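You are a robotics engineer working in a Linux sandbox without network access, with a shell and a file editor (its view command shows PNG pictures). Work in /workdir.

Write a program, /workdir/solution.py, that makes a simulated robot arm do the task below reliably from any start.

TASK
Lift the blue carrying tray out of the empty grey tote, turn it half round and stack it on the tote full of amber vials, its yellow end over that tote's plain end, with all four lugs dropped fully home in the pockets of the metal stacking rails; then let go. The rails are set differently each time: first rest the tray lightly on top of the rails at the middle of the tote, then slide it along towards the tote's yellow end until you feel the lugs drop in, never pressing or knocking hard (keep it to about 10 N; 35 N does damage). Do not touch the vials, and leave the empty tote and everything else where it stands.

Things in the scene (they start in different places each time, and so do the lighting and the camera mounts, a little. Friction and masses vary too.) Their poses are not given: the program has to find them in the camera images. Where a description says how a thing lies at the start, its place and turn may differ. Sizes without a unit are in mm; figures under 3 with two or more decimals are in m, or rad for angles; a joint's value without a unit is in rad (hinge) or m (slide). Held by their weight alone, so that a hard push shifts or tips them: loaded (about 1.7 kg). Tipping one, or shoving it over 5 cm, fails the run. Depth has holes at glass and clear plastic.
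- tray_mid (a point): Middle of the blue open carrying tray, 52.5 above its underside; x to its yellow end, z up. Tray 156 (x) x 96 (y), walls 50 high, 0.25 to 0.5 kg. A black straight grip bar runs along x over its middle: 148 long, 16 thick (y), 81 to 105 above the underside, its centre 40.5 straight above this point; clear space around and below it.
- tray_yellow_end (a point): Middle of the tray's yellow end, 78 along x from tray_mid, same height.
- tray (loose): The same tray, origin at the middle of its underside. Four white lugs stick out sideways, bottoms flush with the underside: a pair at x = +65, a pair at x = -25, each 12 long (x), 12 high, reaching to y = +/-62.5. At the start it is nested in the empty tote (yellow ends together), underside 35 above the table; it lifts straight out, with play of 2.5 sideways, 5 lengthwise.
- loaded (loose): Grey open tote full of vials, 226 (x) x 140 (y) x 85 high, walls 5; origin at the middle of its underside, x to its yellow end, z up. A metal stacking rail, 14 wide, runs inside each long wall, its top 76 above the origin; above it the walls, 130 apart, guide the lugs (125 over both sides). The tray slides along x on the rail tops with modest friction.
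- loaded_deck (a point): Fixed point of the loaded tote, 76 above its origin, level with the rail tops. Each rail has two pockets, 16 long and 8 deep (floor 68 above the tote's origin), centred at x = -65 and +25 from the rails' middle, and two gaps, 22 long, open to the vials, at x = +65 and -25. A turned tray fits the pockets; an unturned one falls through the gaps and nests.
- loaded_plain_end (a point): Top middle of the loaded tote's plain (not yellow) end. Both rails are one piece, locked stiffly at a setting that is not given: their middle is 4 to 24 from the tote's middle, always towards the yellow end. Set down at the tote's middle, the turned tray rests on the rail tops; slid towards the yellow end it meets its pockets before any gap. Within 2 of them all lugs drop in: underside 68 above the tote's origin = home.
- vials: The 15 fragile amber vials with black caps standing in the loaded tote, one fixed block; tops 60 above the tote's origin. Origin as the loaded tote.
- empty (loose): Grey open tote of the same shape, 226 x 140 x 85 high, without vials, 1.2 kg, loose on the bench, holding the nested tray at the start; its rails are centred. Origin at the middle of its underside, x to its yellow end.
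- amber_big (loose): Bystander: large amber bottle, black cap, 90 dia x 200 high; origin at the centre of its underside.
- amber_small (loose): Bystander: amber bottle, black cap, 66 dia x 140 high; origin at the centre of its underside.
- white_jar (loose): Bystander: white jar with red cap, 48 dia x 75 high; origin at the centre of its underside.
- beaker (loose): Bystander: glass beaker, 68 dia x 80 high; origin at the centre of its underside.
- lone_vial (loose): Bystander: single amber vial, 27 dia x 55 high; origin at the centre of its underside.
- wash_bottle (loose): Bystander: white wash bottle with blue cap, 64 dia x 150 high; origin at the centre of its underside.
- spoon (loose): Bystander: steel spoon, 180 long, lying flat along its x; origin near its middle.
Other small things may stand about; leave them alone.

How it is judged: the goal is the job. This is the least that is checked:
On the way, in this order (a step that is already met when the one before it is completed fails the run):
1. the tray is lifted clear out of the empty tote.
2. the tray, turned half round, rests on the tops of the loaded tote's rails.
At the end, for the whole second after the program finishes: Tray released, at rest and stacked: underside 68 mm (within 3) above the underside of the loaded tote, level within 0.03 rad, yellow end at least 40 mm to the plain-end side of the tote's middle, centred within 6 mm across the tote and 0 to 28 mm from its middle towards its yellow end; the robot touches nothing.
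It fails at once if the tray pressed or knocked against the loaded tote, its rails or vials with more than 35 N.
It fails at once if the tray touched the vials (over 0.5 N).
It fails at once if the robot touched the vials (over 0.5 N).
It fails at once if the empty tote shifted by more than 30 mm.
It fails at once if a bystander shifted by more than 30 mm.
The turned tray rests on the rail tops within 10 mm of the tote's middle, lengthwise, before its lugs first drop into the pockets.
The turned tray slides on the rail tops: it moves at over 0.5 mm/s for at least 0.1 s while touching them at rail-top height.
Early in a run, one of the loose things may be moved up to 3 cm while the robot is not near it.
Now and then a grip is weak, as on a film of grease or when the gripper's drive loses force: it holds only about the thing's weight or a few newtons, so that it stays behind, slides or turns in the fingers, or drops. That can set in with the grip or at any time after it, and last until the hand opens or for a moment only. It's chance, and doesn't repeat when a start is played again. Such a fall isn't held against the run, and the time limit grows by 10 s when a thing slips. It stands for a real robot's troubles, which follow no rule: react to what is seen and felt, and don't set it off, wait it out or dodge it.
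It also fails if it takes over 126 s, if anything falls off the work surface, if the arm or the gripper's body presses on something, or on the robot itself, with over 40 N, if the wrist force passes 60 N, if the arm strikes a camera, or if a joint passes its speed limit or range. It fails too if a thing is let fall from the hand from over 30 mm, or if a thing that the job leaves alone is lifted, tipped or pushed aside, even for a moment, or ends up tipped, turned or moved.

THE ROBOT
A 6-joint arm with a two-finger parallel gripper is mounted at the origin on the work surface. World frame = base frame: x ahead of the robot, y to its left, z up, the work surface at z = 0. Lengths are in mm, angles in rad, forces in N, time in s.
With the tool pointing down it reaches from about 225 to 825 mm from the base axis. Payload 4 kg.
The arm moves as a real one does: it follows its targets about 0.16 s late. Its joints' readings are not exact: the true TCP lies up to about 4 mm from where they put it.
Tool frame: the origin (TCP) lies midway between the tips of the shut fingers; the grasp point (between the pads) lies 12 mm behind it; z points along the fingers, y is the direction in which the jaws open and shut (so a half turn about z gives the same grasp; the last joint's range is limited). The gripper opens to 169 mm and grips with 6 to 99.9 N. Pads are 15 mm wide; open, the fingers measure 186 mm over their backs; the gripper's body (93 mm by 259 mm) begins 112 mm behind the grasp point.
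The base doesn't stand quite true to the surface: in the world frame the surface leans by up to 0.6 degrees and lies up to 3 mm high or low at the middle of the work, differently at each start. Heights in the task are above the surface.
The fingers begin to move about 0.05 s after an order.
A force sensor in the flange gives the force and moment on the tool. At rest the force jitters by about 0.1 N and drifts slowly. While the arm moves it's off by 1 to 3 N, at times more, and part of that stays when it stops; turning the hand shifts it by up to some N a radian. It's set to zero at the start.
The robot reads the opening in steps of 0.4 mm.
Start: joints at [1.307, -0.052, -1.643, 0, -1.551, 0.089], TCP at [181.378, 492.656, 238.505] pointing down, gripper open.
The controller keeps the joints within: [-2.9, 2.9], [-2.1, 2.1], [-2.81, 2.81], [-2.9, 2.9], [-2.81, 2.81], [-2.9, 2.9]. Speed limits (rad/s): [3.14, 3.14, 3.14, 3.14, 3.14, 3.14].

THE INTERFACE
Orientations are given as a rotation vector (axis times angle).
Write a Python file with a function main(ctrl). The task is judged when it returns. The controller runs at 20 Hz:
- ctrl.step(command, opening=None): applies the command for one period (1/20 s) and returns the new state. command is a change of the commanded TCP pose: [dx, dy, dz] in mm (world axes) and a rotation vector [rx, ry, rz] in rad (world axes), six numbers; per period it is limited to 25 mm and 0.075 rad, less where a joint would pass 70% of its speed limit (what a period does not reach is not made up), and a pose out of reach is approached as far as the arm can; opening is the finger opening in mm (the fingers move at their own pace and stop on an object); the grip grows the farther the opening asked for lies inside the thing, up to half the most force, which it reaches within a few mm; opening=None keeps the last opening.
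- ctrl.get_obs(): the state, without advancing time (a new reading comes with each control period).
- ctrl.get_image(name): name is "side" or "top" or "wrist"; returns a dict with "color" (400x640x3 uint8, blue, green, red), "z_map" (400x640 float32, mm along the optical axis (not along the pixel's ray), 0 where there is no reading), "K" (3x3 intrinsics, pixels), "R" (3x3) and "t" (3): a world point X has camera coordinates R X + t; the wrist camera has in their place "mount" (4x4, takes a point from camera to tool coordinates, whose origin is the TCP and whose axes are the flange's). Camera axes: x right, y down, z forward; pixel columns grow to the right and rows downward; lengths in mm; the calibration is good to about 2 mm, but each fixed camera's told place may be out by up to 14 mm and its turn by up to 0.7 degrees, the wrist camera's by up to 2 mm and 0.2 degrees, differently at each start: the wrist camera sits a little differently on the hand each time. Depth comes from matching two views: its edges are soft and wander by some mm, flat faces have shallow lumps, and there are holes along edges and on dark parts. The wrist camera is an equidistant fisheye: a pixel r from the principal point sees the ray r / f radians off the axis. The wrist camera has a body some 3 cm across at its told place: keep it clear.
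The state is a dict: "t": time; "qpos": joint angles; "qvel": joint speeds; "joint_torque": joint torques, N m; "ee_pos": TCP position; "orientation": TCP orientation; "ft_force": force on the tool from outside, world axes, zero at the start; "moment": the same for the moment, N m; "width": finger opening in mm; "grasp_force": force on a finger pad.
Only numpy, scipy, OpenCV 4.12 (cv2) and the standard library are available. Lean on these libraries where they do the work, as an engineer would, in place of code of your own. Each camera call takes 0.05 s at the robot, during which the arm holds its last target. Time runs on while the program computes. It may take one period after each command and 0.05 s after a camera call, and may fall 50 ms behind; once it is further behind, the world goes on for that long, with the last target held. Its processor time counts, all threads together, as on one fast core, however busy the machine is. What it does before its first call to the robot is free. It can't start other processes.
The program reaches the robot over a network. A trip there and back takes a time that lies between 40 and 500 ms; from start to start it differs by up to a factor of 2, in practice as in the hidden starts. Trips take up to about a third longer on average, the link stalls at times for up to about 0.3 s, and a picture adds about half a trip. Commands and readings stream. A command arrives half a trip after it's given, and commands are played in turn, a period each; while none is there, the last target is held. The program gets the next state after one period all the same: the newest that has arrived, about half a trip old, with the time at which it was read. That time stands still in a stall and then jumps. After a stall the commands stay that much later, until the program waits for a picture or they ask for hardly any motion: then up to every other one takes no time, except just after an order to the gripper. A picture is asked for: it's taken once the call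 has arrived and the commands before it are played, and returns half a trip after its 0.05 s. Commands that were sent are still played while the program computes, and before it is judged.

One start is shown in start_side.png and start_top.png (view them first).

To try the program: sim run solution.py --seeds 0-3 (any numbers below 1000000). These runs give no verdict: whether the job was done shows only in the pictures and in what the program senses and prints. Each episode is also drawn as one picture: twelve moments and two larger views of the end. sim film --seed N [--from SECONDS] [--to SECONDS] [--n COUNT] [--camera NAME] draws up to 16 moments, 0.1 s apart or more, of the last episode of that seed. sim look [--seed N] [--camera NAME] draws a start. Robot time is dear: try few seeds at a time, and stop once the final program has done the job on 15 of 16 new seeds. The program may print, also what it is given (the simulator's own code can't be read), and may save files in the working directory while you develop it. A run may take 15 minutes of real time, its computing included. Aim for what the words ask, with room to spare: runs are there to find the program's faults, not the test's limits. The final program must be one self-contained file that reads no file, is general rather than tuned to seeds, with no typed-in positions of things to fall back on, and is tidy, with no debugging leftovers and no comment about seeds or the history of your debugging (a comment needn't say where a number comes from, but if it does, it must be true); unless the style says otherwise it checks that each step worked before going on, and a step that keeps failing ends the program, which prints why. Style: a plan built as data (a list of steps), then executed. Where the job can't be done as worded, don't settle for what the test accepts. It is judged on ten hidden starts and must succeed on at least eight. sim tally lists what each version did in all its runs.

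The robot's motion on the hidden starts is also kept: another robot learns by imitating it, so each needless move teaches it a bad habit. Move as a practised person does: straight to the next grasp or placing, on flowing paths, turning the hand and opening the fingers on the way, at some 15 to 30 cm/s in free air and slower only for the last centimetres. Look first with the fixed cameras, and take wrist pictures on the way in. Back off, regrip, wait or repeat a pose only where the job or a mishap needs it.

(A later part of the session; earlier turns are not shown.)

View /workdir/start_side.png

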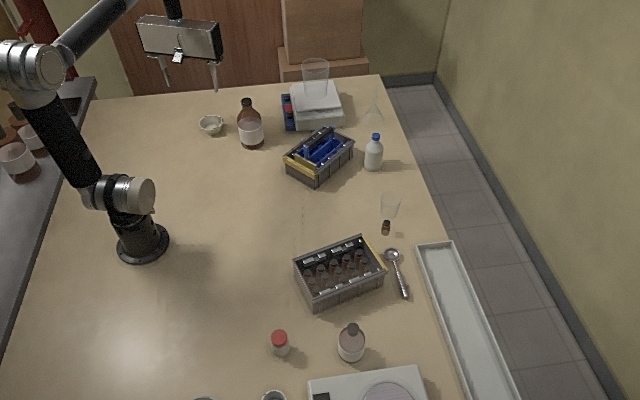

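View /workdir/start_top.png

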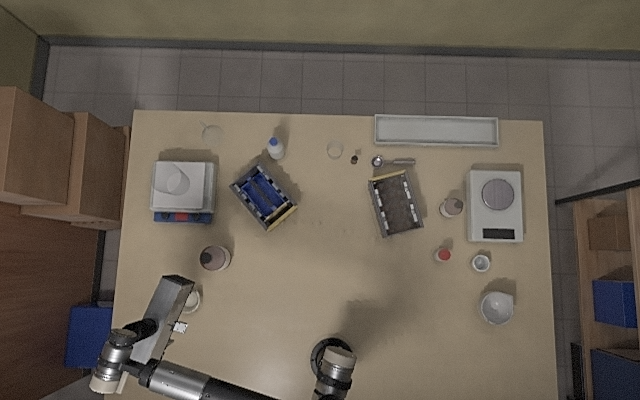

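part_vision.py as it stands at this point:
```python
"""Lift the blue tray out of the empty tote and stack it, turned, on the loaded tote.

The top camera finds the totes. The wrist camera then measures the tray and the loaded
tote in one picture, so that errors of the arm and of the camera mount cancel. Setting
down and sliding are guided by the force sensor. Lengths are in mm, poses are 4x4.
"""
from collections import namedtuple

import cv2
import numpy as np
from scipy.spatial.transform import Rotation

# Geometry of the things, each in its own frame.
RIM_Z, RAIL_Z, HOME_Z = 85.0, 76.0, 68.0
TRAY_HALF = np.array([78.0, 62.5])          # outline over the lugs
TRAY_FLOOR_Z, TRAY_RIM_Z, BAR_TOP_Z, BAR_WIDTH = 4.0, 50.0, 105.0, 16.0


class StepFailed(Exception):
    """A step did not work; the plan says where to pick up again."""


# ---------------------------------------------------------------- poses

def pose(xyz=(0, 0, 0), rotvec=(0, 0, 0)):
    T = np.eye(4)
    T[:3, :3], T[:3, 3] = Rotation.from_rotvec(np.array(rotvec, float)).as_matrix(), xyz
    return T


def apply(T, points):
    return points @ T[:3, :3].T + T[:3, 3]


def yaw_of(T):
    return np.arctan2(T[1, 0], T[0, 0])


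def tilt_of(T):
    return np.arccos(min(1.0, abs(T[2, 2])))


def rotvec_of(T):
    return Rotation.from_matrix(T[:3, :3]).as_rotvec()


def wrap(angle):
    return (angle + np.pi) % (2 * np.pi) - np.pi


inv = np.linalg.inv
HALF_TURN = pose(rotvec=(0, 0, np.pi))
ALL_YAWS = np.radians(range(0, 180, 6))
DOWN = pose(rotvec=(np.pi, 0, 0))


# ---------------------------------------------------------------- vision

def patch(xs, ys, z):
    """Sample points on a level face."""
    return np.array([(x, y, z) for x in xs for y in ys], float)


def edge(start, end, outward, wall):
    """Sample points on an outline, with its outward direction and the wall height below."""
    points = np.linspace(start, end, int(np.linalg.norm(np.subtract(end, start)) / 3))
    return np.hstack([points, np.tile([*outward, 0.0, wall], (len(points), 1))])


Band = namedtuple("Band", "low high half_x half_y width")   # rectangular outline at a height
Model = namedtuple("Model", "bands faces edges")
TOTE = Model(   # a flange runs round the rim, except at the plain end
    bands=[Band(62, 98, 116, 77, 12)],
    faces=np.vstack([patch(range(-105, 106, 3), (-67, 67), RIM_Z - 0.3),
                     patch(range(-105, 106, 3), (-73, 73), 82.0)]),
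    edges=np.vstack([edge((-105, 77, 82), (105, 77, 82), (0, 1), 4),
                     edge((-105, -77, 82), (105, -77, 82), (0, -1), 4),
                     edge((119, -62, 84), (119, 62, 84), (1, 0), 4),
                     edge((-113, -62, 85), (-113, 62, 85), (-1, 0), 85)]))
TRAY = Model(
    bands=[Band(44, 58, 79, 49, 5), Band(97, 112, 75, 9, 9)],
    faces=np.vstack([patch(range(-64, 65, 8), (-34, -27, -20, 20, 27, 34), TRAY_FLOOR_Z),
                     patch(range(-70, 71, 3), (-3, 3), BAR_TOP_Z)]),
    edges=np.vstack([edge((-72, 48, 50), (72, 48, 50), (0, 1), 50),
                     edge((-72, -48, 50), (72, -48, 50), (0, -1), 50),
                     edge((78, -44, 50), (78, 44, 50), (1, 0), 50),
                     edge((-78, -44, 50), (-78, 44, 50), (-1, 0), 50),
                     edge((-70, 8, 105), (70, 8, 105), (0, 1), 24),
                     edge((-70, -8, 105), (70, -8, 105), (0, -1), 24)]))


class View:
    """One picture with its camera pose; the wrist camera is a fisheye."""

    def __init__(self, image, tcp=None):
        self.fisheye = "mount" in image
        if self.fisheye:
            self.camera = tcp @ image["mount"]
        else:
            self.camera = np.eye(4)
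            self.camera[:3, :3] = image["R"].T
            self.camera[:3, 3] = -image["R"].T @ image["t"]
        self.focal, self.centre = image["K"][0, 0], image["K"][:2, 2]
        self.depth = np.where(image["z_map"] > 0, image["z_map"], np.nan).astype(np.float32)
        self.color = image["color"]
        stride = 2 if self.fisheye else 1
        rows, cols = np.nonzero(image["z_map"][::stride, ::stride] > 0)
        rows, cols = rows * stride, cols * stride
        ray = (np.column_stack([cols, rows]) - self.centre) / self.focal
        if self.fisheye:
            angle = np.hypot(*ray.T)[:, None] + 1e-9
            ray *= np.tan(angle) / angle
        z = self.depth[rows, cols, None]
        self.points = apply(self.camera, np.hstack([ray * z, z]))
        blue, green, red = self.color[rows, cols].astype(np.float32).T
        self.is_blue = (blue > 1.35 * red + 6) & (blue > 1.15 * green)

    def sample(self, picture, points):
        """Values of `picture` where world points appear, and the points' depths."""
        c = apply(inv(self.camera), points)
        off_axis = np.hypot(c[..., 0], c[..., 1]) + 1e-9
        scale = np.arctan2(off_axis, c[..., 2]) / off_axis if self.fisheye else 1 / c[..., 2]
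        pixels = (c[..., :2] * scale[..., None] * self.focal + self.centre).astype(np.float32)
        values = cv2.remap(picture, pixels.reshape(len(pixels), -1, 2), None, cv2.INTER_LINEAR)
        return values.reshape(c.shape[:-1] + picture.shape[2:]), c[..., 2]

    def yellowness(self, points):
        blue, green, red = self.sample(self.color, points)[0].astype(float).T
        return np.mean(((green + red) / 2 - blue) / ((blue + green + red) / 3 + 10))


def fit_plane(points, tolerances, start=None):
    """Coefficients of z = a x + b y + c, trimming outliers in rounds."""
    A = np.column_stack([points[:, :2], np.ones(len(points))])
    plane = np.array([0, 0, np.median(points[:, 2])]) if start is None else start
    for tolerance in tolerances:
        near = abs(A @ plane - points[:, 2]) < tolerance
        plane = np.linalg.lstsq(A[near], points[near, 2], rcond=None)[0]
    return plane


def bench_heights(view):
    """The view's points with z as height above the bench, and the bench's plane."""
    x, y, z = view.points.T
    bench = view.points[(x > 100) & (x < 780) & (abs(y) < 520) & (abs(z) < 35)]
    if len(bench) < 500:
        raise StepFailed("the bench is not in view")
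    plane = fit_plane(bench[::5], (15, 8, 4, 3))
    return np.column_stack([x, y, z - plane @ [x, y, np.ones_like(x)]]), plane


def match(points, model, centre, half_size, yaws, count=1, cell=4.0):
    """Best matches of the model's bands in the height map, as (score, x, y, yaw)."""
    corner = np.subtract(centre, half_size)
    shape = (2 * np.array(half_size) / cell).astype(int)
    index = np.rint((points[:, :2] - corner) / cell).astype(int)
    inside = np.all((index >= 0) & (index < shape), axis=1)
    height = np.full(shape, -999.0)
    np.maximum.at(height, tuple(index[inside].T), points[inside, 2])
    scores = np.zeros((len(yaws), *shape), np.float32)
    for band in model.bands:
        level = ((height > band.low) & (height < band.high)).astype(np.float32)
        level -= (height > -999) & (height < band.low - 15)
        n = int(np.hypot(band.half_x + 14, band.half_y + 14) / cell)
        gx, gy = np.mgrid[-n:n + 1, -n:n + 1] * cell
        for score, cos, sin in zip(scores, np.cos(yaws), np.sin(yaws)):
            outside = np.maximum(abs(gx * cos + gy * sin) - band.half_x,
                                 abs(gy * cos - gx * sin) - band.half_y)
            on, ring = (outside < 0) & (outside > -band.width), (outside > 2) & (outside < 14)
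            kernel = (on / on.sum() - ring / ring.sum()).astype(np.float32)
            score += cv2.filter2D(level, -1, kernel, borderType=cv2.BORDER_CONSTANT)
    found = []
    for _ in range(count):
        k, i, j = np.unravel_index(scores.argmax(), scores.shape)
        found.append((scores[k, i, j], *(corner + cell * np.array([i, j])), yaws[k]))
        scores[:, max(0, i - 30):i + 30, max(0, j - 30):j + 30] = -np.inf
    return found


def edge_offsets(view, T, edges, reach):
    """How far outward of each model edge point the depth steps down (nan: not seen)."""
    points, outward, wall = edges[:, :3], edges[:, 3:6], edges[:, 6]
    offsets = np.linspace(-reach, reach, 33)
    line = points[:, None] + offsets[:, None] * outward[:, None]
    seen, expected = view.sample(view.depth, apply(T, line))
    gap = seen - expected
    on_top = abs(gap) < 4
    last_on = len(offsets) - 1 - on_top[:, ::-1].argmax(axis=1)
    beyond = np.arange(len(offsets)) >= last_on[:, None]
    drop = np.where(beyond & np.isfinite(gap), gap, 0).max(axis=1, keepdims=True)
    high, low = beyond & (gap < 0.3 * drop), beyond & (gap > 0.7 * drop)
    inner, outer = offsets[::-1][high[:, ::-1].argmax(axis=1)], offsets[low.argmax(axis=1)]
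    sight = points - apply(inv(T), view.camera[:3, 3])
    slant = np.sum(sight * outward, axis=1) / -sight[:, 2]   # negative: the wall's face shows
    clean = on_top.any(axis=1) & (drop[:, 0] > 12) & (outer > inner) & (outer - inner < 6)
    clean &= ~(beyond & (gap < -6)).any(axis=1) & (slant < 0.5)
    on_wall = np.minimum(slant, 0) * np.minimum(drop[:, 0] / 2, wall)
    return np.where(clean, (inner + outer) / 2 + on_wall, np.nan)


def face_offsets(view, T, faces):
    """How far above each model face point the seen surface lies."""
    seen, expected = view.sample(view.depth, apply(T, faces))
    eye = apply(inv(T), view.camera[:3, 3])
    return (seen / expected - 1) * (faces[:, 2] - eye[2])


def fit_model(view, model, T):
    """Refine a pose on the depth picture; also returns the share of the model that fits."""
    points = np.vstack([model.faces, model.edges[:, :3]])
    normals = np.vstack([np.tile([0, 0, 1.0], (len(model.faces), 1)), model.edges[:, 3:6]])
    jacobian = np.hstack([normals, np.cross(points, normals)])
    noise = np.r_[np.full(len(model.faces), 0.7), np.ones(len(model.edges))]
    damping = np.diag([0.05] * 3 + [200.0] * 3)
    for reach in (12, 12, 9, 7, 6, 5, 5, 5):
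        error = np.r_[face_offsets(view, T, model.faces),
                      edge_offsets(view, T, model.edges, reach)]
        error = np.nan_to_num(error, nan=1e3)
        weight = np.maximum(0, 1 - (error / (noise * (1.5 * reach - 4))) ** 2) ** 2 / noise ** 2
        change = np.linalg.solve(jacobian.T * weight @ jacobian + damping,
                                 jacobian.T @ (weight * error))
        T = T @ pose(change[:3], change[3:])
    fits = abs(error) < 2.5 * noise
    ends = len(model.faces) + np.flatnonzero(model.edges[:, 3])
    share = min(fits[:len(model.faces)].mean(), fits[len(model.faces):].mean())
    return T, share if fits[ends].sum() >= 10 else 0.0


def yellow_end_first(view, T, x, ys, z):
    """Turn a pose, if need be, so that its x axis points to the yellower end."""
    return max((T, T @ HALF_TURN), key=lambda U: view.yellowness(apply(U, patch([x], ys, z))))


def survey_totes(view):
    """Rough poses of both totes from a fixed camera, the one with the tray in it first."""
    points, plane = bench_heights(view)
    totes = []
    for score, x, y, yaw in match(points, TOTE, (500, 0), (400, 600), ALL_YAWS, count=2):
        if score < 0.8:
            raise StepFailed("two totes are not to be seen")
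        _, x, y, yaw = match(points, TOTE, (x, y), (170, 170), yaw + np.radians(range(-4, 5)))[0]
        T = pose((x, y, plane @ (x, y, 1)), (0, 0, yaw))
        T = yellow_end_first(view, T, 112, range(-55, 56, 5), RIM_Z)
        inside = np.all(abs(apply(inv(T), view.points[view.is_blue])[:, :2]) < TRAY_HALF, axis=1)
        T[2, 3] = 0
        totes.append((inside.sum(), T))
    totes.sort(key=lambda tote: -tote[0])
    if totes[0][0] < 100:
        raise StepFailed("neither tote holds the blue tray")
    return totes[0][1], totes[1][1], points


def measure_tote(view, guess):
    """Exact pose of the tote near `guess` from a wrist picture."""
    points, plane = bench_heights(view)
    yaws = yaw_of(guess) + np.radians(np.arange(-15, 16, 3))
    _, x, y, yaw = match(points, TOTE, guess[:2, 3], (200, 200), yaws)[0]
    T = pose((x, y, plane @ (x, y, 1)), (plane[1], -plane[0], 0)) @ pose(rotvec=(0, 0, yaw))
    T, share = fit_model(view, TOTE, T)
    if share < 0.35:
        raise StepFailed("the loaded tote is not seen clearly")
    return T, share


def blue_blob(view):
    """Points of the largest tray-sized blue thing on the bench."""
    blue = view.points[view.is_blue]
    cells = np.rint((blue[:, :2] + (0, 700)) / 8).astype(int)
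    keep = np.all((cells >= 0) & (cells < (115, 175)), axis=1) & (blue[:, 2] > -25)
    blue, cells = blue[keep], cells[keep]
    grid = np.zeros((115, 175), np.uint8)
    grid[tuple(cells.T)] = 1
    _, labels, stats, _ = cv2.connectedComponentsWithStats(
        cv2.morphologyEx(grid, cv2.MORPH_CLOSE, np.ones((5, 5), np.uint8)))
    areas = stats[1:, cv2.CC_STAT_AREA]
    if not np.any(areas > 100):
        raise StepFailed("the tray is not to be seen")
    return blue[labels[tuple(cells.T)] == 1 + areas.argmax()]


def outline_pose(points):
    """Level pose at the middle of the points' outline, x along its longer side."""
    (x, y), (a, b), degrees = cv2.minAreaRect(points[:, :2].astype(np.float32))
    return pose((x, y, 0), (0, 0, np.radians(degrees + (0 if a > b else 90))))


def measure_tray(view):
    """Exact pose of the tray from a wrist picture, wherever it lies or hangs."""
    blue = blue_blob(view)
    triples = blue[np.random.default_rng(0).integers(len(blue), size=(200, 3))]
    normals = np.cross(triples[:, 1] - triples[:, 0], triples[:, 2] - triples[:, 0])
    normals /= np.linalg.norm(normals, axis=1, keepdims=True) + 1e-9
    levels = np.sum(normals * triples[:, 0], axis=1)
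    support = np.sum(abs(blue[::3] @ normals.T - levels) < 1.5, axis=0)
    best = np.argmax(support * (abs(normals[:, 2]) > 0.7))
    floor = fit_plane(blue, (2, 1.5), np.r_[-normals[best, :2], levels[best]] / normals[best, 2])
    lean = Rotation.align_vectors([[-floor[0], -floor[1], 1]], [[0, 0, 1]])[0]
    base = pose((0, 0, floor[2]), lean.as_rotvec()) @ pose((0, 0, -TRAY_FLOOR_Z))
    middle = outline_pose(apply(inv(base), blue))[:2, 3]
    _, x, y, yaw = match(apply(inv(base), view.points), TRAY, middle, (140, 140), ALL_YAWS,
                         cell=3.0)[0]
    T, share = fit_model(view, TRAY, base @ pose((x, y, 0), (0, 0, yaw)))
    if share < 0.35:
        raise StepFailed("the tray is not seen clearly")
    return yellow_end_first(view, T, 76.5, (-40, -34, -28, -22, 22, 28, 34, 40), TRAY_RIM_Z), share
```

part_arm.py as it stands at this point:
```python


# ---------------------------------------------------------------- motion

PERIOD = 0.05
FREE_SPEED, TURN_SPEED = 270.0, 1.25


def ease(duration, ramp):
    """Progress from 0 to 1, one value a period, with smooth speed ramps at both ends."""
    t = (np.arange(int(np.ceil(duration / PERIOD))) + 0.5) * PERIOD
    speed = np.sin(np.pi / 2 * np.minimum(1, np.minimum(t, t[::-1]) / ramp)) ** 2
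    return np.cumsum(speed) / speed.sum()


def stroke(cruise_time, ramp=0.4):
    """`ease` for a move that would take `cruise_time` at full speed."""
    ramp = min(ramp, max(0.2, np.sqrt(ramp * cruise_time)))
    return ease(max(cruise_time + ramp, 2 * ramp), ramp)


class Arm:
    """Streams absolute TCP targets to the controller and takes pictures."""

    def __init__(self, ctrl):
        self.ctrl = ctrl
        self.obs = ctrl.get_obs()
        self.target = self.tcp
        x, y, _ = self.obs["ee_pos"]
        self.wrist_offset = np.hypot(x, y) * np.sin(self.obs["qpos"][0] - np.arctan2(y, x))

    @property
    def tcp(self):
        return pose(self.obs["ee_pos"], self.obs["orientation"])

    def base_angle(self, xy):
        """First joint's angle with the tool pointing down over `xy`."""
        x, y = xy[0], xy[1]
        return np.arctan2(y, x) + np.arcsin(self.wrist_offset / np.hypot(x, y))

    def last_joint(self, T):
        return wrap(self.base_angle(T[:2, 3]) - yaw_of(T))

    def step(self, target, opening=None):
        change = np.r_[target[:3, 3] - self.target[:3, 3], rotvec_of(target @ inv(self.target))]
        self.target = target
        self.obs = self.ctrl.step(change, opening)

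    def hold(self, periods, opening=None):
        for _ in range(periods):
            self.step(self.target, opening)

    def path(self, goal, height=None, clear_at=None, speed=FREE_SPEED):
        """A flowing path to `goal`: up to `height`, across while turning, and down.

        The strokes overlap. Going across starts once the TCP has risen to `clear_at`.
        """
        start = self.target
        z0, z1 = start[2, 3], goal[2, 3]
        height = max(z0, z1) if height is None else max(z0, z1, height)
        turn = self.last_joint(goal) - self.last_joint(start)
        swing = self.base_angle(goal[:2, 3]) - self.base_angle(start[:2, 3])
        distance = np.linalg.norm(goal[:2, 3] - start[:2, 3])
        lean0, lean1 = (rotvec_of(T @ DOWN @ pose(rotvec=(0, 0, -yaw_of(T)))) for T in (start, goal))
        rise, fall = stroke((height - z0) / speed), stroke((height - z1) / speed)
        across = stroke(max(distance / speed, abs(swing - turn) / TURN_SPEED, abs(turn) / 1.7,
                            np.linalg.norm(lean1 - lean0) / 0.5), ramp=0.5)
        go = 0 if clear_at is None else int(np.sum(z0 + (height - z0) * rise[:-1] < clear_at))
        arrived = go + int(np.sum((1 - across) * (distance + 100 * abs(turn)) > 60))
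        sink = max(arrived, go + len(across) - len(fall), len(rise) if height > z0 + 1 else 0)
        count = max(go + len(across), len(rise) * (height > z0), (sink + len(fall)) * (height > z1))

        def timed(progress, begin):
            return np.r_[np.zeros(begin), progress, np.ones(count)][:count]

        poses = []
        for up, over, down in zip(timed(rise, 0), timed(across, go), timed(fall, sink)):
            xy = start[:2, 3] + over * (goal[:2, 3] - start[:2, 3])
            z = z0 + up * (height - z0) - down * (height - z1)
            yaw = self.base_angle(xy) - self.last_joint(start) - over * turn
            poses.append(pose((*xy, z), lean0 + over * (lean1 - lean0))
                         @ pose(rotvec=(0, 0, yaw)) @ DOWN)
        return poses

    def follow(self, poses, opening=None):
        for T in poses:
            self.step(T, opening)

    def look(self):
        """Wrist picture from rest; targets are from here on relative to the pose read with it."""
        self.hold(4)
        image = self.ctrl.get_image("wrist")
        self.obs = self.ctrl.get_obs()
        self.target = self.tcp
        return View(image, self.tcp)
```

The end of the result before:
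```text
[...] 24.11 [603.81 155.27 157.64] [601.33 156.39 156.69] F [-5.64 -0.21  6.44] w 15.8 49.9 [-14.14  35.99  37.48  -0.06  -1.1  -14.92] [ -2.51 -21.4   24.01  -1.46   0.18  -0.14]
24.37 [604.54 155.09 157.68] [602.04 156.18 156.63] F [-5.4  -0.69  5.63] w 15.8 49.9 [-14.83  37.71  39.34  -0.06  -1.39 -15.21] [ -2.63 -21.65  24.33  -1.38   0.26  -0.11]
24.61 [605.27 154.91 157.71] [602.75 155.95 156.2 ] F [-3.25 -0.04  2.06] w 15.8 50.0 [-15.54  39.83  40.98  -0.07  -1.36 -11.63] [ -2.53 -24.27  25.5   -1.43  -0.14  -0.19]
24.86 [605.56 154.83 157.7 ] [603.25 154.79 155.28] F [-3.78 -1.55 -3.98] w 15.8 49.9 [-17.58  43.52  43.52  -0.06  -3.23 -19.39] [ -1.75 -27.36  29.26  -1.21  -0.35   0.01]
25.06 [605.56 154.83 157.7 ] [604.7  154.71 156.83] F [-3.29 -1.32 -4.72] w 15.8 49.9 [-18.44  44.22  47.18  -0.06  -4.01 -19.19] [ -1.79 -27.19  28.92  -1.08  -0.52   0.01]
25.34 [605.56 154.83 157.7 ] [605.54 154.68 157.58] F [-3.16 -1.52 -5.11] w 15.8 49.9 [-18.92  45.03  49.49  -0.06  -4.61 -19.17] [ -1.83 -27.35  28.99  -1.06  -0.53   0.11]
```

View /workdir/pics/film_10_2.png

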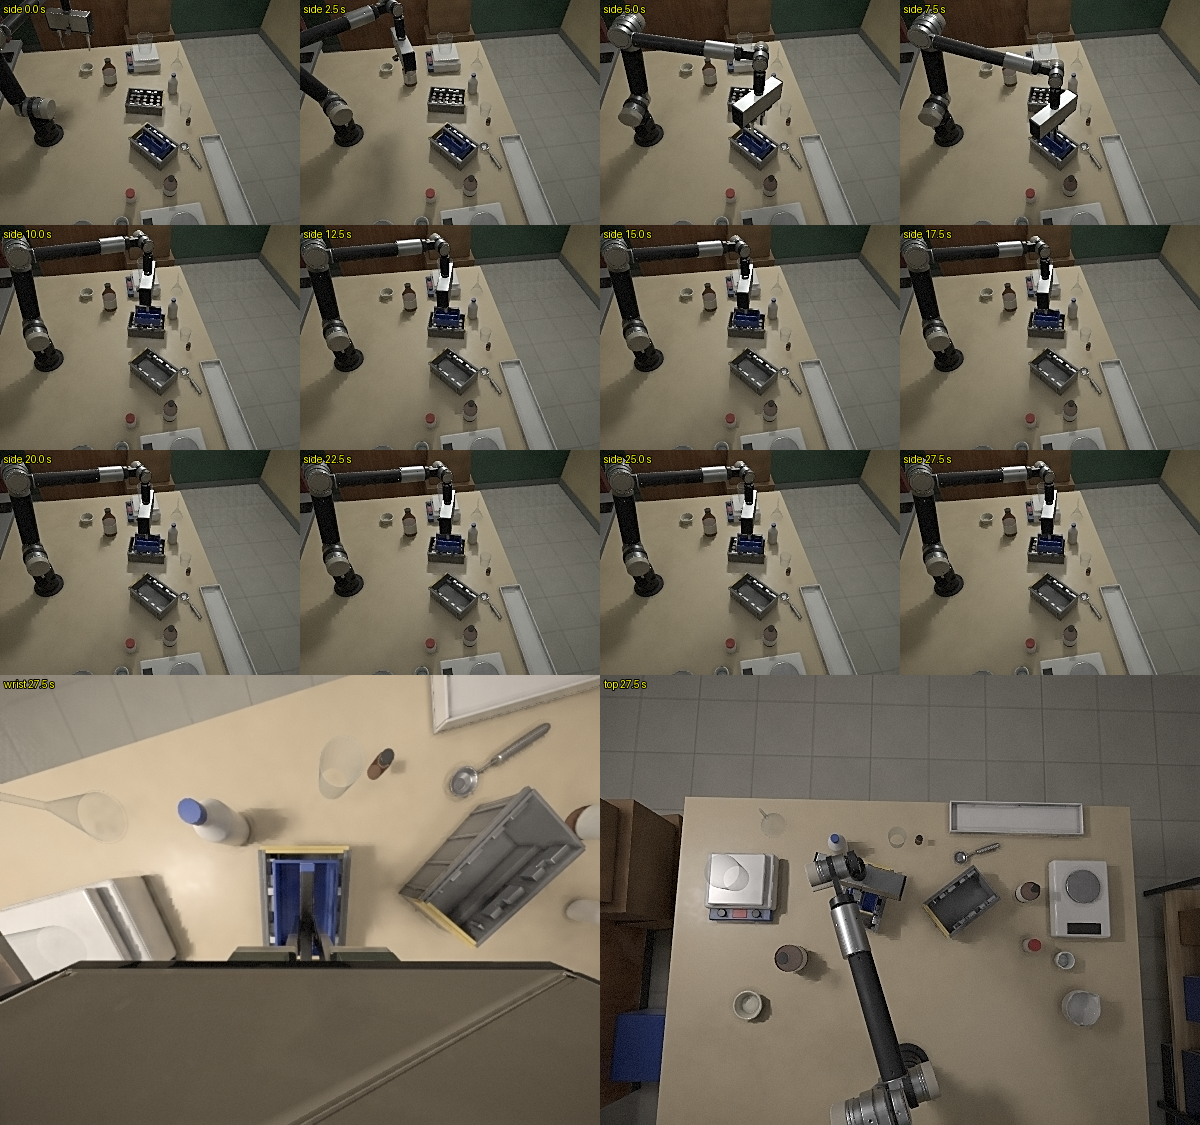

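```bash
cd /workdir; python - <<'E'
s=open('part_vision.py').read()
def rep(a,b):
    global s
    assert s.count(a)==1,a
    s=s.replace(a,b)
def between(a,b,new):
    global s
    i=s.index(a);j=s.index(b,i) if b else len(s);s=s[:i]+new+s[j:]
rep("from collections import namedtuple\n","from collections import Counter, namedtuple\nfrom functools import cache\n")
rep("ALL_YAWS = np.radians(range(0, 180, 6))\n","")
rep("def patch(xs","ALL_YAWS = range(0, 180, 6)                 # degrees\n\n\ndef patch(xs")
rep('"low high half_x half_y width")   # rectangular outline at a height','"low high half_x half_y width")   # an outline at some height')
rep('"bands faces edges"','"cell bands faces edges"')
rep("bands=[Band(62","cell=4.0, bands=[Band(62");rep("bands=[Band(44","cell=3.0, bands=[Band(44")
between("def match(","def edge_offsets",'''@cache
def template(band, cell, degrees):
    """Filter that answers to the band's outline with lower ground round it."""
    n = int(np.hypot(band.half_x + 14, band.half_y + 14) / cell)
    gx, gy = np.mgrid[-n:n + 1, -n:n + 1] * cell
    cos, sin = np.cos(np.radians(degrees)), np.sin(np.radians(degrees))
    outside = np.maximum(abs(gx * cos + gy * sin) - band.half_x,
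                         abs(gy * cos - gx * sin) - band.half_y)
    on, ring = (outside < 0) & (outside > -band.width), (outside > 2) & (outside < 14)
    return (on / on.sum() - ring / ring.sum()).astype(np.float32)


def height_map(points, corner, shape, cell):
    """Highest point in each cell of a grid (nan: none)."""
    index = np.rint((points[:, :2] - corner) / cell).astype(int)
    inside = np.all((index >= 0) & (index < shape), axis=1)
    height = np.full(shape, np.nan)
    np.fmax.at(height, tuple(index[inside].T), points[inside, 2])
    return height


def match(points, model, centre, half_size, yaws, count=1):
    """Best matches of the model's bands in the height map, as (score, x, y, yaw)."""
    corner = np.subtract(centre, half_size)
    shape = (2 * np.array(half_size) / model.cell).astype(int)
    height = height_map(points, corner, shape, model.cell)
    scores = np.zeros((len(yaws), *shape), np.float32)
    for band in model.bands:
        level = ((height > band.low) & (height < band.high)).astype(np.float32)
        level -= height < band.low - 15
        for score, degrees in zip(scores, yaws):
            score += cv2.filter2D(level, -1, template(band, model.cell, degrees % 180),
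                                  borderType=cv2.BORDER_CONSTANT)
    found = []
    for _ in range(count):
        k, i, j = np.unravel_index(scores.argmax(), scores.shape)
        x, y = corner + model.cell * np.array([i, j])
        found.append((scores[k, i, j], x, y, np.radians(yaws[k])))
        scores[:, max(0, i - 30):i + 30, max(0, j - 30):j + 30] = -np.inf
    return found


def yaws_about(yaw, spread, step):
    middle = round(np.degrees(yaw))
    return range(middle - spread, middle + spread + 1, step)


''')
rep("yaw + np.radians(range(-4, 5))","yaws_about(yaw, 4, 1)")
between("def measure_tote","def blue_blob",'''def bench_pose(plane, x, y, yaw):
    """Pose of something that stands on the bench."""
    return pose((x, y, plane @ (x, y, 1)), (plane[1], -plane[0], 0)) @ pose(rotvec=(0, 0, yaw))


def measure_tote(view, guess, least_share):
    """Exact pose of the tote near `guess` from a wrist picture."""
    points, plane = bench_heights(view)
    _, x, y, yaw = match(points, TOTE, guess[:2, 3], (200, 200),
                         yaws_about(yaw_of(guess), 18, 3))[0]
    T, share = fit_model(view, TOTE, bench_pose(plane, x, y, yaw))
    if share < least_share or tilt_of(T) > 0.06:
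        raise StepFailed("the loaded tote is not seen clearly")
    return T


''')
rep("T = pose((x, y, plane @ (x, y, 1)), (0, 0, yaw))\n        T = yellow_end_first(view, T, 112,","T = yellow_end_first(view, bench_pose(plane, x, y, yaw), 112,")
rep("        T[2, 3] = 0\n        totes.append((inside.sum(), T))","        totes.append((inside.sum(), pose((x, y, 0), (0, 0, yaw_of(T)))))")
rep(''', (140, 140), ALL_YAWS,
                         cell=3.0)[0]''',", (140, 140), ALL_YAWS)[0]")
rep("TRAY_RIM_Z), share","TRAY_RIM_Z)")
open('part_vision.py','w').write(s)

s=open('part_arm.py').read()
rep("        self.target = self.tcp\n        x, y, _","        self.target = self.tcp\n        self.change = np.zeros(6)\n        self.trips = []\n        x, y, _")
rep('''    def base_angle''','''    @property
    def delay(self):
        """Time from giving a command to reading its effect."""
        return ARM_LAG + max(0.1, np.median(self.trips))

    @property
    def holds_bar(self):
        return abs(self.obs["width"] - BAR_WIDTH) < 4

    def base_angle''')
rep("PERIOD = 0.05\n","PERIOD, ARM_LAG = 0.05, 0.16\n")
between("    def step(","    def hold",'''    def step(self, target, opening=None):
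        self.change = np.r_[target[:3, 3] - self.target[:3, 3],
                            rotvec_of(target @ inv(self.target))]
        self.target = target
        self.obs = self.ctrl.step(self.change, opening)

    def shift(self, xyz, rotvec=(0, 0, 0)):
        """One period's move in world axes, turning about the TCP."""
        target = pose(rotvec=rotvec) @ self.target
        target[:3, 3] = self.target[:3, 3] + xyz
        self.step(target)

    def brake(self):
        change = self.change
        for share in (0.85, 0.65, 0.45, 0.25, 0.1):
            self.shift(share * change[:3], share * change[3:])

    def wait_for(self, done, timeout, opening):
        """Work the fingers, standing still, until `done()`; False on time-out."""
        for _ in range(int((timeout + self.delay) / PERIOD)):
            self.hold(1, opening)
            if done():
                return True
        return False

''')
rep("        rise, fall = stroke((height - z0) / speed), stroke((height - z1) / speed)\n","        rise = stroke((height - z0) / min(speed, LIFT_SPEED), ramp=0.6)\n        fall = stroke((height - z1) / speed)\n")
rep("FREE_SPEED, TURN_SPEED = 270.0, 1.25","FREE_SPEED, NEAR_SPEED, LIFT_SPEED, TURN_SPEED = 270.0, 150.0, 170.0, 1.25")
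rep("> 60))","> 40))")
between("    def look(",None,'''    def picture(self, camera):
        asked = self.obs["t"]
        image = self.ctrl.get_image(camera)
        self.obs = self.ctrl.get_obs()
        self.trips.append((self.obs["t"] - asked - PERIOD) / 1.5)
        return View(image, self.tcp)

    def look(self):
        """Wrist picture from rest; later targets count from the pose read with it."""
        self.hold(4)
        view = self.picture("wrist")
        self.target = self.tcp
        return view


class Touch:
    """Force-guided moves in the axes of a surface. Create it with the tray hanging free.

    The arm presses with some 10 N per mm that its target lies inside a thing, so the force
    is bounded, whatever the link's delay, by how far the target may lead the last reading.
    """
    CONTACT, PRESS, JAM = 2.0, 6.0, 7.0     # N

    def __init__(self, arm, surface):
        self.arm, self.axes = arm, surface[:3, :3]
        self.zero = arm.obs["ft_force"]

    @property
    def force(self):
        return (self.arm.obs["ft_force"] - self.zero) @ self.axes

    @property
    def place(self):
        return self.arm.obs["ee_pos"] @ self.axes

    @property
    def aim(self):
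        return self.arm.target[:3, 3] @ self.axes

    def move(self, dx=0.0, dy=0.0, dz=0.0):
        self.arm.shift(self.axes @ (dx, dy, dz))
        if not self.arm.holds_bar:
            raise StepFailed("the tray slipped out of the fingers")

    def yielding(self, force):
        """Step that gives way to an unwanted force."""
        return np.clip(force * 0.003 / self.arm.delay, -0.08, 0.08)

    def sidestep(self):
        """Step along and across that gives way to a wall, ignoring sensor noise."""
        side = self.force[:2]
        return self.yielding(side - np.clip(side, -1.5, 1.5))

    def press_down(self, expected, overrun, steer=(0.0, 0.0), contact=CONTACT):
        """Lower until something bears the tray; False if nothing does near `expected`."""
        steer = np.array(steer)
        for _ in range(int(20 / PERIOD)):
            height = self.place[2] - expected
            if self.force[2] > contact:
                return True
            if height < -overrun:
                break
            if self.force[2] < 0.7 and height > 3:
                self.zero = 0.85 * self.zero + 0.15 * self.arm.obs["ft_force"]
            lead = np.clip(height - 1.3, 0.7, 2.0)
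            room = self.aim[2] - self.place[2] + lead
            self.move(*(0.25 * steer + self.sidestep()),
                      dz=-np.clip(room, 0.015, lead / self.arm.delay * PERIOD))
            steer *= 0.75
        return False

    def slide(self, limit):
        """Slide along x, pressing lightly, until the support goes or something is in the way.

        False if `limit` is reached first.
        """
        pace = min(6.0, 2.0 / self.arm.delay) * PERIOD
        for count in range(1, int(25 / PERIOD)):
            along, _, support = self.force
            if support < self.CONTACT - 0.5 or along < -self.JAM:
                return True
            if self.place[0] > limit:
                break
            room = self.place[0] + 4.5 - self.aim[0]
            self.move(np.clip(room, 0, pace * min(1, count / 6)), self.sidestep()[1],
                      self.yielding(support - self.PRESS))
        return False
''')
open('part_arm.py','w').write(s)
E
cat > part_job.py <<'E'


# ---------------------------------------------------------------- the job

OPEN, SHUT = 50.0, 6.0          # finger openings
GRIP_Z = 74.0                   # fingertips above the tray's underside: pads cover the whole bar
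LOOK_Z = 155.0                  # fingertips above the tray's underside for a picture of it
NESTED_Z = 35.0
CARRY_Z = 130.0                 # lowest height of the tray's underside on the way
HOVER_Z = RIM_Z + 5             # its height for the last picture before setting down
START_X = -3.0                  # a little short of the middle: pockets may begin at +2
LAST_POCKET_X = 26.0
WRIST_PLAN, WRIST_LIMIT = 2.80, 2.88


class Job:
    """What is known about the scene, and the actions that the plan is made of."""

    def __init__(self, ctrl):
        self.arm = Arm(ctrl)
        self.tray = self.loaded = self.scene = self.touch = self.spot = None
        self.grip = None            # TCP in the tray's frame
        self.rail_level = self.slide_end = None

    # -- planning

    def stacked(self, x, z):
        """TCP pose that holds the turned tray at (x, 0, z) of the loaded tote."""
        return self.loaded @ pose((x, 0, z)) @ HALF_TURN @ self.grip

    def in_tote(self):
        """The tray's pose in the loaded tote's frame, unturned if it is the right way round."""
        return inv(self.loaded) @ self.tray @ HALF_TURN

    def is_home(self):
        T = self.in_tote()
        x, y, z = T[:3, 3]
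        return (abs(z - HOME_Z) < 2.5 and tilt_of(T) < 0.03 and abs(yaw_of(T)) < 0.1
                and abs(y) < 5 and 0 < x < 28)

    def choose_grip(self):
        """Take the way round that turns the wrist least; False if none reaches the stack."""
        options = []
        for side in (np.eye(4), HALF_TURN):
            self.grip = pose((0, 0, GRIP_Z)) @ side @ DOWN
            now, pick, place = map(self.arm.last_joint, (
                self.arm.target, self.tray @ self.grip, self.stacked(0, 0)))
            options.append((abs(pick) > WRIST_PLAN, abs(place) > WRIST_PLAN,
                            0.6 * abs(pick - now) + abs(place - pick), self.grip))
        _, out_of_range, _, self.grip = min(options, key=lambda option: option[:3])
        return not out_of_range

    def clear_height(self, poses):
        """Height at which the tray passes over all that stands near these TCP poses."""
        tall = self.scene[self.scene[:, 2] > RIM_Z + 15]
        height = CARRY_Z
        for T in poses:
            beside = abs(apply(self.grip @ inv(T), tall)[:, :2]) - TRAY_HALF
            near = np.linalg.norm(np.maximum(beside, 0), axis=1) < 55
            height = max(height, tall[near, 2].max(initial=0) + 20)
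        return height

    def free_spot(self):
        """Bare bench near the hand, as a tray pose that brings the wrist a quarter turn round."""
        cell, corner = 10.0, np.array([100.0, -600.0])
        bare = (height_map(self.scene, corner, (80, 120), cell) < 12).astype(np.uint8)
        room = cell * cv2.distanceTransform(np.pad(bare, 1), cv2.DIST_L2, 5)[1:-1, 1:-1]
        spots = corner + cell * np.argwhere(room > 150)
        spots = spots[abs(np.linalg.norm(spots, axis=1) - 500) < 200]
        if not len(spots):
            raise StepFailed("there is no free place to change the grip")
        xy = spots[np.linalg.norm(spots - self.arm.target[:2, 3], axis=1).argmin()]
        turn = np.copysign(np.pi / 2, self.arm.last_joint(self.arm.target))
        hand = pose(rotvec=(0, 0, self.arm.base_angle(xy) - turn)) @ DOWN
        return pose((*xy, 0), (0, 0, yaw_of(hand @ inv(self.grip))))

    # -- looking

    def survey(self):
        empty, self.loaded, points = survey_totes(self.arm.picture("top"))
        self.tray = empty @ pose((0, 0, NESTED_Z))
        on_tray = np.all(abs(apply(inv(empty), points)[:, :2]) < (100, 60), axis=1)
        on_robot = points[:, 2] > 220
        self.scene = points[~on_robot & (np.hypot(*points[:, :2].T) > 170)
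                            & ~(on_tray & (points[:, 2] > RIM_Z))]

    def look_at_held_tray(self):
        view = self.arm.look()
        if not self.arm.holds_bar:
            raise StepFailed("the tray slipped out of the fingers")
        self.tray = measure_tray(view)
        self.grip = inv(self.tray) @ self.arm.tcp
        return view

    def find_tray(self):
        """Open the empty hand and look for the tray where it was last held."""
        arm = self.arm
        z = max(self.tray[2, 3] + GRIP_Z, RIM_Z + LOOK_Z, arm.target[2, 3])
        if arm.holds_bar:
            self.let_go()
        goal = pose((*self.tray[:2, 3], z), (0, 0, yaw_of(arm.target))) @ DOWN
        arm.follow(arm.path(goal, clear_at=z - 20), OPEN)
        try:
            self.tray = measure_tray(arm.look())
        except StepFailed:
            blobs = []
            for camera in ("side", "top"):
                try:
                    blobs.append(blue_blob(arm.picture(camera)))
                except StepFailed:
                    continue
            if not blobs:
                raise
            blue = max(blobs, key=len)
            self.tray = pose((0, 0, max(0, np.percentile(blue[:, 2], 5)))) @ outline_pose(blue)

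    # -- picking

    def look_pose(self):
        hand = self.tray @ self.grip
        return pose(apply(self.tray, np.array([0, 0, LOOK_Z])), (0, 0, yaw_of(hand))) @ DOWN

    def reach(self):
        arm, goal = self.arm, self.look_pose()
        if not 260 < np.hypot(*goal[:2, 3]) < 790:
            raise StepFailed("the tray is out of reach")
        height = max(arm.target[2, 3], goal[2, 3])
        arm.follow(arm.path(goal, clear_at=height - 20), OPEN)
        expected, self.tray = self.tray, measure_tray(arm.look())
        if abs(wrap(yaw_of(self.tray) - yaw_of(expected))) > 0.6:
            raise StepFailed("the tray lies differently from what was planned for")

    def grasp(self):
        arm, goal = self.arm, self.tray @ self.grip
        if tilt_of(self.tray) > 0.7:
            raise StepFailed("the tray leans too far to be taken by its bar")
        if abs(arm.last_joint(goal)) > WRIST_LIMIT:
            raise StepFailed("the wrist cannot turn far enough to take the bar")
        if tilt_of(self.tray) > 0.1:
            above = self.tray @ pose((0, 0, LOOK_Z - GRIP_Z - 25)) @ self.grip
            arm.follow(arm.path(above, speed=NEAR_SPEED))
            start = arm.target
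            arm.follow(pose(share * (goal - start)[:3, 3]) @ start
                       for share in stroke(60 / NEAR_SPEED))
        else:
            arm.follow(arm.path(goal, speed=NEAR_SPEED))
        arm.hold(2)
        if not arm.wait_for(lambda: arm.holds_bar and arm.obs["grasp_force"] > 35, 1.2, SHUT):
            raise StepFailed("the fingers did not get a firm hold of the bar")

    def carry(self, place):
        """Lift the tray clear and take it, turning on the way, to above `place`."""
        arm = self.arm
        route = arm.path(place @ self.grip)
        lift = self.grip[2, 3]
        goal = place @ pose((0, 0, self.clear_height(route[-1:]))) @ self.grip
        height = max(self.clear_height(route[::3]), self.tray[2, 3] + 45) + lift
        usual = arm.obs["ft_force"]
        for T in arm.path(goal, height, clear_at=height - 22):
            arm.step(T)
            force = arm.obs["ft_force"]
            usual = 0.9 * usual + 0.1 * force
            if not arm.holds_bar or np.linalg.norm(force - usual) > 15:
                arm.brake()
                raise StepFailed("the tray knocked against something" if arm.holds_bar
                                 else "the tray slipped out of the fingers")
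            self.tray = arm.tcp @ inv(self.grip)

    def let_go(self):
        if not self.arm.wait_for(lambda: self.arm.obs["width"] > 25, 1.0, OPEN):
            raise StepFailed("the fingers do not open")

    # -- stacking

    def carry_to_tote(self):
        self.carry(self.loaded @ pose((START_X, 0, 0)) @ HALF_TURN)
        self.loaded = measure_tote(self.look_at_held_tray(), self.loaded, 0.15)

    def line_up(self):
        """Bring the tray to just above the rim, true to the walls that guide its lugs."""
        arm = self.arm
        for _ in range(3):
            goal = self.stacked(START_X, HOVER_Z)
            if abs(arm.last_joint(goal)) > WRIST_LIMIT:
                raise StepFailed("the wrist cannot turn far enough to stack the tray")
            arm.follow(arm.path(goal, clear_at=goal[2, 3] - 2, speed=NEAR_SPEED))
            self.loaded = measure_tote(self.look_at_held_tray(), self.loaded, 0.35)
            T = self.in_tote()
            if (np.all(abs(T[:3, 3] - (START_X, 0, HOVER_Z)) < (4, 3, 4))
                    and np.linalg.norm(rotvec_of(T)) < 0.03):
                return
        raise StepFailed("the tray does not stay lined up with the tote")

    def set_on_rails(self):
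        arm = self.arm
        self.touch = touch = Touch(arm, self.loaded)
        here, goal = arm.target, self.stacked(START_X, HOVER_Z - 2)
        move, turn = (goal - here)[:3, 3], rotvec_of(goal @ inv(here))
        for share in np.diff(ease(0.4, 0.2), prepend=0):
            arm.shift(share * move, share * turn)
        x, _, z = self.stacked(START_X, RAIL_Z)[:3, 3] @ touch.axes
        if not touch.press_down(z, overrun=4):
            raise StepFailed("the rails were not felt")
        if touch.place[2] - z > 4:
            raise StepFailed("the tray came to rest above the rails")
        self.rail_level, self.slide_end = touch.place[2], x - START_X + LAST_POCKET_X + 1
        arm.hold(4)
        touch.move(dz=max(0, self.rail_level - 0.3 - touch.aim[2]))

    def slide_home(self):
        """Slide until the lugs drop, then follow them down to the pockets' floor."""
        touch, depth = self.touch, RAIL_Z - HOME_Z
        for _ in range(6):
            if not touch.slide(self.slide_end):
                break
            x, _, z = touch.place
            into_pocket = -1.5 if touch.force[0] < -touch.JAM else 1.5
            touch.move(dz=min(0, z - touch.aim[2]))
            if not touch.press_down(self.rail_level - depth, overrun=2.5, contact=3.0,
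                                    steer=(x + into_pocket - touch.aim[0], 0)):
                raise StepFailed("the pockets' floor was not felt")
            if self.rail_level - touch.place[2] > depth - 2.5:
                return
            touch.move(dz=max(0, touch.place[2] - 0.4 - touch.aim[2]))
        raise StepFailed("the lugs were not felt to drop in")

    def withdraw(self):
        """Rise off the bar and measure how the tray was left."""
        arm = self.arm
        arm.follow(arm.path(pose((0, 0, LOOK_Z - GRIP_Z - 15)) @ arm.target))
        view = arm.look()
        self.tray = measure_tray(view)
        return view

    def check_stack(self):
        self.loaded = measure_tote(self.withdraw(), self.loaded, 0.25)
        if not self.is_home():
            raise StepFailed("the tray is not home in the pockets")

    # -- changing the grip, when the wrist cannot make the whole turn

    def carry_to_bench(self):
        self.spot = self.free_spot()
        self.carry(self.spot)

    def set_on_bench(self):
        arm = self.arm
        _, plane = bench_heights(self.look_at_held_tray())
        spot = bench_pose(plane, *self.spot[:2, 3], yaw_of(self.spot))
        arm.follow(arm.path(spot @ pose((0, 0, 7)) @ self.grip, speed=NEAR_SPEED))
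        arm.hold(int(arm.delay / PERIOD))
        touch = Touch(arm, spot)
        if not touch.press_down(((spot @ self.grip)[:3, 3] @ touch.axes)[2], overrun=5):
            raise StepFailed("the bench was not felt")

    def reassess(self):
        """After a fault with the tray in hand: see how it is held and where it is."""
        if self.arm.holds_bar:
            view = self.look_at_held_tray()
            if np.hypot(*self.in_tote()[:2, 3]) < 60:
                self.loaded = measure_tote(view, self.loaded, 0.15)


# ---------------------------------------------------------------- the plan

# `then` makes the rest of the plan from what the step found out; `mend` is what to do
# instead of the rest if the step fails.
Step = namedtuple("Step", "name action mend then", defaults=[None])
MAX_FAILURES = 4                # of any one step


def plan_from_lying_tray(job):
    ending = STACK if job.choose_grip() else CHANGE_GRIP
    move = inv(job.arm.target) @ job.look_pose()
    in_place = np.linalg.norm(move[:2, 3]) < 50 and abs(yaw_of(move)) < 0.5
    return ([] if in_place else [REACH]) + [GRASP] + ending


def plan_from_held_tray(job):
    if not job.arm.holds_bar:
        return [FIND]
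    if job.is_home():
        return RELEASE
    if abs(job.arm.last_joint(job.stacked(0, 0))) > WRIST_LIMIT:
        return CHANGE_GRIP
    T = job.in_tote()
    return STACK[1:] if np.hypot(*T[:2, 3]) < 40 and abs(yaw_of(T)) < 0.1 else STACK


def plan_from_found_tray(job):
    return [] if job.is_home() else plan_from_lying_tray(job)


SURVEY = Step("survey the bench", Job.survey, "SURVEY", plan_from_lying_tray)
FIND = Step("find the tray", Job.find_tray, "FIND", plan_from_found_tray)
REASSESS = Step("look at the held tray", Job.reassess, "REASSESS", plan_from_held_tray)
REACH = Step("reach over the tray", Job.reach, "FIND")
GRASP = Step("grasp the bar", Job.grasp, "FIND")
RELEASE = [Step("let go", Job.let_go, "REASSESS"),
           Step("withdraw and check the stack", Job.check_stack, "FIND")]
STACK = [Step("lift, turn and carry the tray", Job.carry_to_tote, "REASSESS"),
         Step("line up with the tote", Job.line_up, "REASSESS"),
         Step("rest the tray on the rails", Job.set_on_rails, "REASSESS"),
         Step("slide the lugs into the pockets", Job.slide_home, "REASSESS")] + RELEASE
CHANGE_GRIP = [Step("carry the tray to a free place", Job.carry_to_bench, "REASSESS"),
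               Step("set the tray on the bench", Job.set_on_bench, "REASSESS"),
               Step("let go", Job.let_go, "REASSESS"),
               Step("withdraw", Job.withdraw, "FIND", plan_from_lying_tray)]
MENDS = {"SURVEY": SURVEY, "FIND": FIND, "REASSESS": REASSESS}


def main(ctrl):
    cv2.setNumThreads(1)
    for model in (TOTE, TRAY):      # made now, while computing costs no robot time
        for band in model.bands:
            for degrees in range(180):
                template(band, model.cell, degrees)
    job, plan, failures = Job(ctrl), [SURVEY], Counter()
    while plan:
        step, *plan = plan
        try:
            step.action(job)
            if step.then:
                plan = step.then(job)
        except StepFailed as reason:
            failures[step.name] += 1
            if failures[step.name] >= MAX_FAILURES:
                print(f"Stopped: '{step.name}' keeps failing: {reason}.")
                return
            print(f"'{step.name}' failed: {reason}.")
            plan = [MENDS[step.mend]]
    x, y, z = job.in_tote()[:3, 3]
    print(f"Tray stacked: {x:.1f} along, {y:.1f} across, underside {z:.1f} mm up.")
E
cat > trace.py <<'E'

def _s(T): return np.r_[T[:3,3],np.degrees(Rotation.from_matrix(T[:3,:3]).as_euler('xyz'))]
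_fm=fit_model;_shares=[]
def fit_model(v,m,T):
    r=_fm(v,m,T);_shares.append(round(float(r[1]),2));return r
def _wrapstep(st):
    def act(job):
        c=job.arm.ctrl;n0=len(c.log);_shares.clear()
        try: st.action(job)
        finally:
            x=''
            try:
                if 'carry' in st.name or 'line' in st.name or 'check' in st.name or 'held' in st.name: x='rel %s grip %s'%(_s(job.in_tote()),_s(job.grip@DOWN)[:5])
                elif 'rails' in st.name or 'slide' in st.name or 'on the bench' in st.name:
                    F=np.array([(l[3]['ft_force']-job.touch.zero)@job.touch.axes for l in c.log[n0:]]);p=inv(job.loaded)@job.arm.tcp@inv(job.grip)
                    x='Fmax %s Fmin %s medz %.1f at %s'%(F.max(0),F.min(0),np.median(F[:,2]),p[:3,3])
                elif 'grasp' in st.name: x='q6 %.2f delay %.2f'%(job.arm.obs['qpos'][5],job.arm.delay)
                else: x='tray %s loaded %s'%(_s(job.tray),_s(job.loaded)[[0,1,5]])
            except Exception as e: pass
            print('%5.1f %-9s'%(job.arm.obs['t'],st.name[:9]),x,_shares or '')
    return st._replace(action=act)
SURVEY,FIND,REASSESS,REACH,GRASP=map(_wrapstep,(SURVEY,FIND,REASSESS,REACH,GRASP))
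RELEASE,STACK,CHANGE_GRIP=([_wrapstep(s) for s in L] for L in (RELEASE,STACK,CHANGE_GRIP))
MENDS = {"SURVEY": SURVEY, "FIND": FIND, "REASSESS": REASSESS}
E
cat part_vision.py part_arm.py part_job.py > solution.py; cat solution.py trace.py harness.py > dev.py; sim run dev.py --seeds 0-2
```

```text
seed 0: ran (25.62 s, 0.54 s of it while the program computed)
  peaks (forces smoothed over 0.04 s; joint_speed as a share of its limit): {'wrist_N': 12.6, 'joint_speed': 0.39}
  printed:
      0.3 survey th tray [ 498.  -70.   35.    0.    0. -144.] loaded [474. 286. -18.] 
      4.3 reach ove tray [ 486.8   -69.91   38.5    -0.41    0.32 -142.68] loaded [474. 286. -18.] [0.67]
      6.0 grasp the q6 -0.71 delay 0.44 
      9.3 lift, tur rel [  2.09  23.95 124.81  -0.56  -0.14  -1.41] grip [ 0.02 -0.19 73.23  0.04 -0.04] [0.62, 0.5]
     10.7 line up w rel [-2.44 -1.31 89.57 -0.07  0.02  0.05] grip [ 0.33 -0.07 73.19  0.16 -0.16] [0.63, 0.75]
     15.9 rest the  Fmax [0.73 0.93 5.88] Fmin [-0.82 -0.58 -0.6 ] medz -0.1 at [-2.82  0.07 76.11] 
     21.9 slide the Fmax [ 0.43  0.48 16.16] Fmin [-3.67 -1.84 -0.98] medz 0.4 at [ 5.4  -0.   68.19] 
     22.4 let go    tray [459.11 264.54  95.62  -0.44  -0.29 163.43] loaded [461.65 265.98 -16.62] 
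     24.1 withdraw  rel [ 4.26  0.36 68.03  0.33 -0.1   0.18] grip [ 0.33 -0.07 73.19  0.16 -0.16] [0.72, 0.67]
    Tray stacked: 4.3 along, 0.4 across, underside 68.0 mm up.
    saved /workdir/data/r_40147.pkl
seed 1: ran (31.07 s, 0.55 s of it while the program computed)
  peaks (forces smoothed over 0.04 s; joint_speed as a share of its limit): {'wrist_N': 17.45, 'joint_speed': 0.37}
  printed:
      0.4 survey th tray [426. 322.  35.   0.   0.  75.] loaded [ 562. -250.   14.] 
      3.1 reach ove tray [432.99 300.9   38.12   0.44  -0.07  73.9 ] loaded [ 562. -250.   14.] [0.66]
      4.8 grasp the q6 -0.60 delay 0.44 
     10.2 lift, tur rel [-23.34  39.69 129.55  -0.07  -2.29  -2.23] grip [ 0.95 -1.67 73.56  0.32 -1.84] [0.6, 0.4]
     12.0 line up w rel [-3.02 -0.9  88.43  0.17  0.07  0.14] grip [ 0.79 -1.57 73.64  0.36 -1.82] [0.61, 0.68]
     16.4 rest the  Fmax [0.57 0.35 4.69] Fmin [-0.82 -0.86 -0.61] medz 0.1 at [-3.13  0.33 76.65] 
     27.2 slide the Fmax [ 0.42  1.03 14.82] Fmin [-3.48 -1.7  -0.88] medz 8.5 at [17.78  0.34 68.68] 
     27.7 let go    tray [ 593.79 -284.96   90.69   -0.42   -0.41 -163.88] loaded [ 595.83 -283.04   15.98] 
     29.5 withdraw  rel [18.39  0.67 67.95 -0.03 -0.05  0.42] grip [ 0.79 -1.57 73.64  0.36 -1.82] [0.76, 0.68]
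    Tray stacked: 18.4 along, 0.7 across, underside 67.9 mm up.
    saved /workdir/data/r_69616.pkl
seed 2: ran (28.73 s, 0.52 s of it while the program computed)
  peaks (forces smoothed over 0.04 s; joint_speed as a share of its limit): {'wrist_N': 11.98, 'joint_speed': 0.21}
  printed:
      0.3 survey th tray [ 590. -182.   35.    0.    0.  128.] loaded [594. 150. -14.] 
      4.8 reach ove tray [ 577.25 -179.59   35.4    -0.45   -0.37  128.31] loaded [594. 150. -14.] [0.65]
      6.4 grasp the q6 0.67 delay 0.39 
      9.5 lift, tur rel [  4.48 -10.35 127.12  -0.47  -0.06   0.32] grip [-0.06 -0.12 73.51  0.03  0.04] [0.61, 0.51]
     10.9 line up w rel [-3.32  1.57 90.21 -0.03 -0.04 -0.07] grip [ 0.18 -0.04 73.47  0.18  0.07] [0.63, 0.76]
     15.6 rest the  Fmax [0.41 0.91 5.42] Fmin [-0.65 -0.63 -0.52] medz 0.2 at [-2.69 -0.93 75.97] 
     25.0 slide the Fmax [ 2.09  1.97 15.86] Fmin [-3.86 -0.95 -1.  ] medz 6.8 at [17.82 -0.81 68.07] 
     25.5 let go    tray [585.97 162.23  93.32  -0.29  -0.   165.67] loaded [588.86 160.39 -14.26] 
     27.2 withdraw  rel [18.   -1.17 67.9  -0.01  0.14 -0.11] grip [ 0.18 -0.04 73.47  0.18  0.07] [0.74, 0.67]
    Tray stacked: 18.0 along, -1.2 across, underside 67.9 mm up.
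    saved /workdir/data/r_27234.pkl
seed 0 drawn, picture: /workdir/pics/film_13_0.png
seed 1 drawn, picture: /workdir/pics/film_13_1.png
seed 2 drawn, picture: /workdir/pics/film_13_2.png
3 run
```

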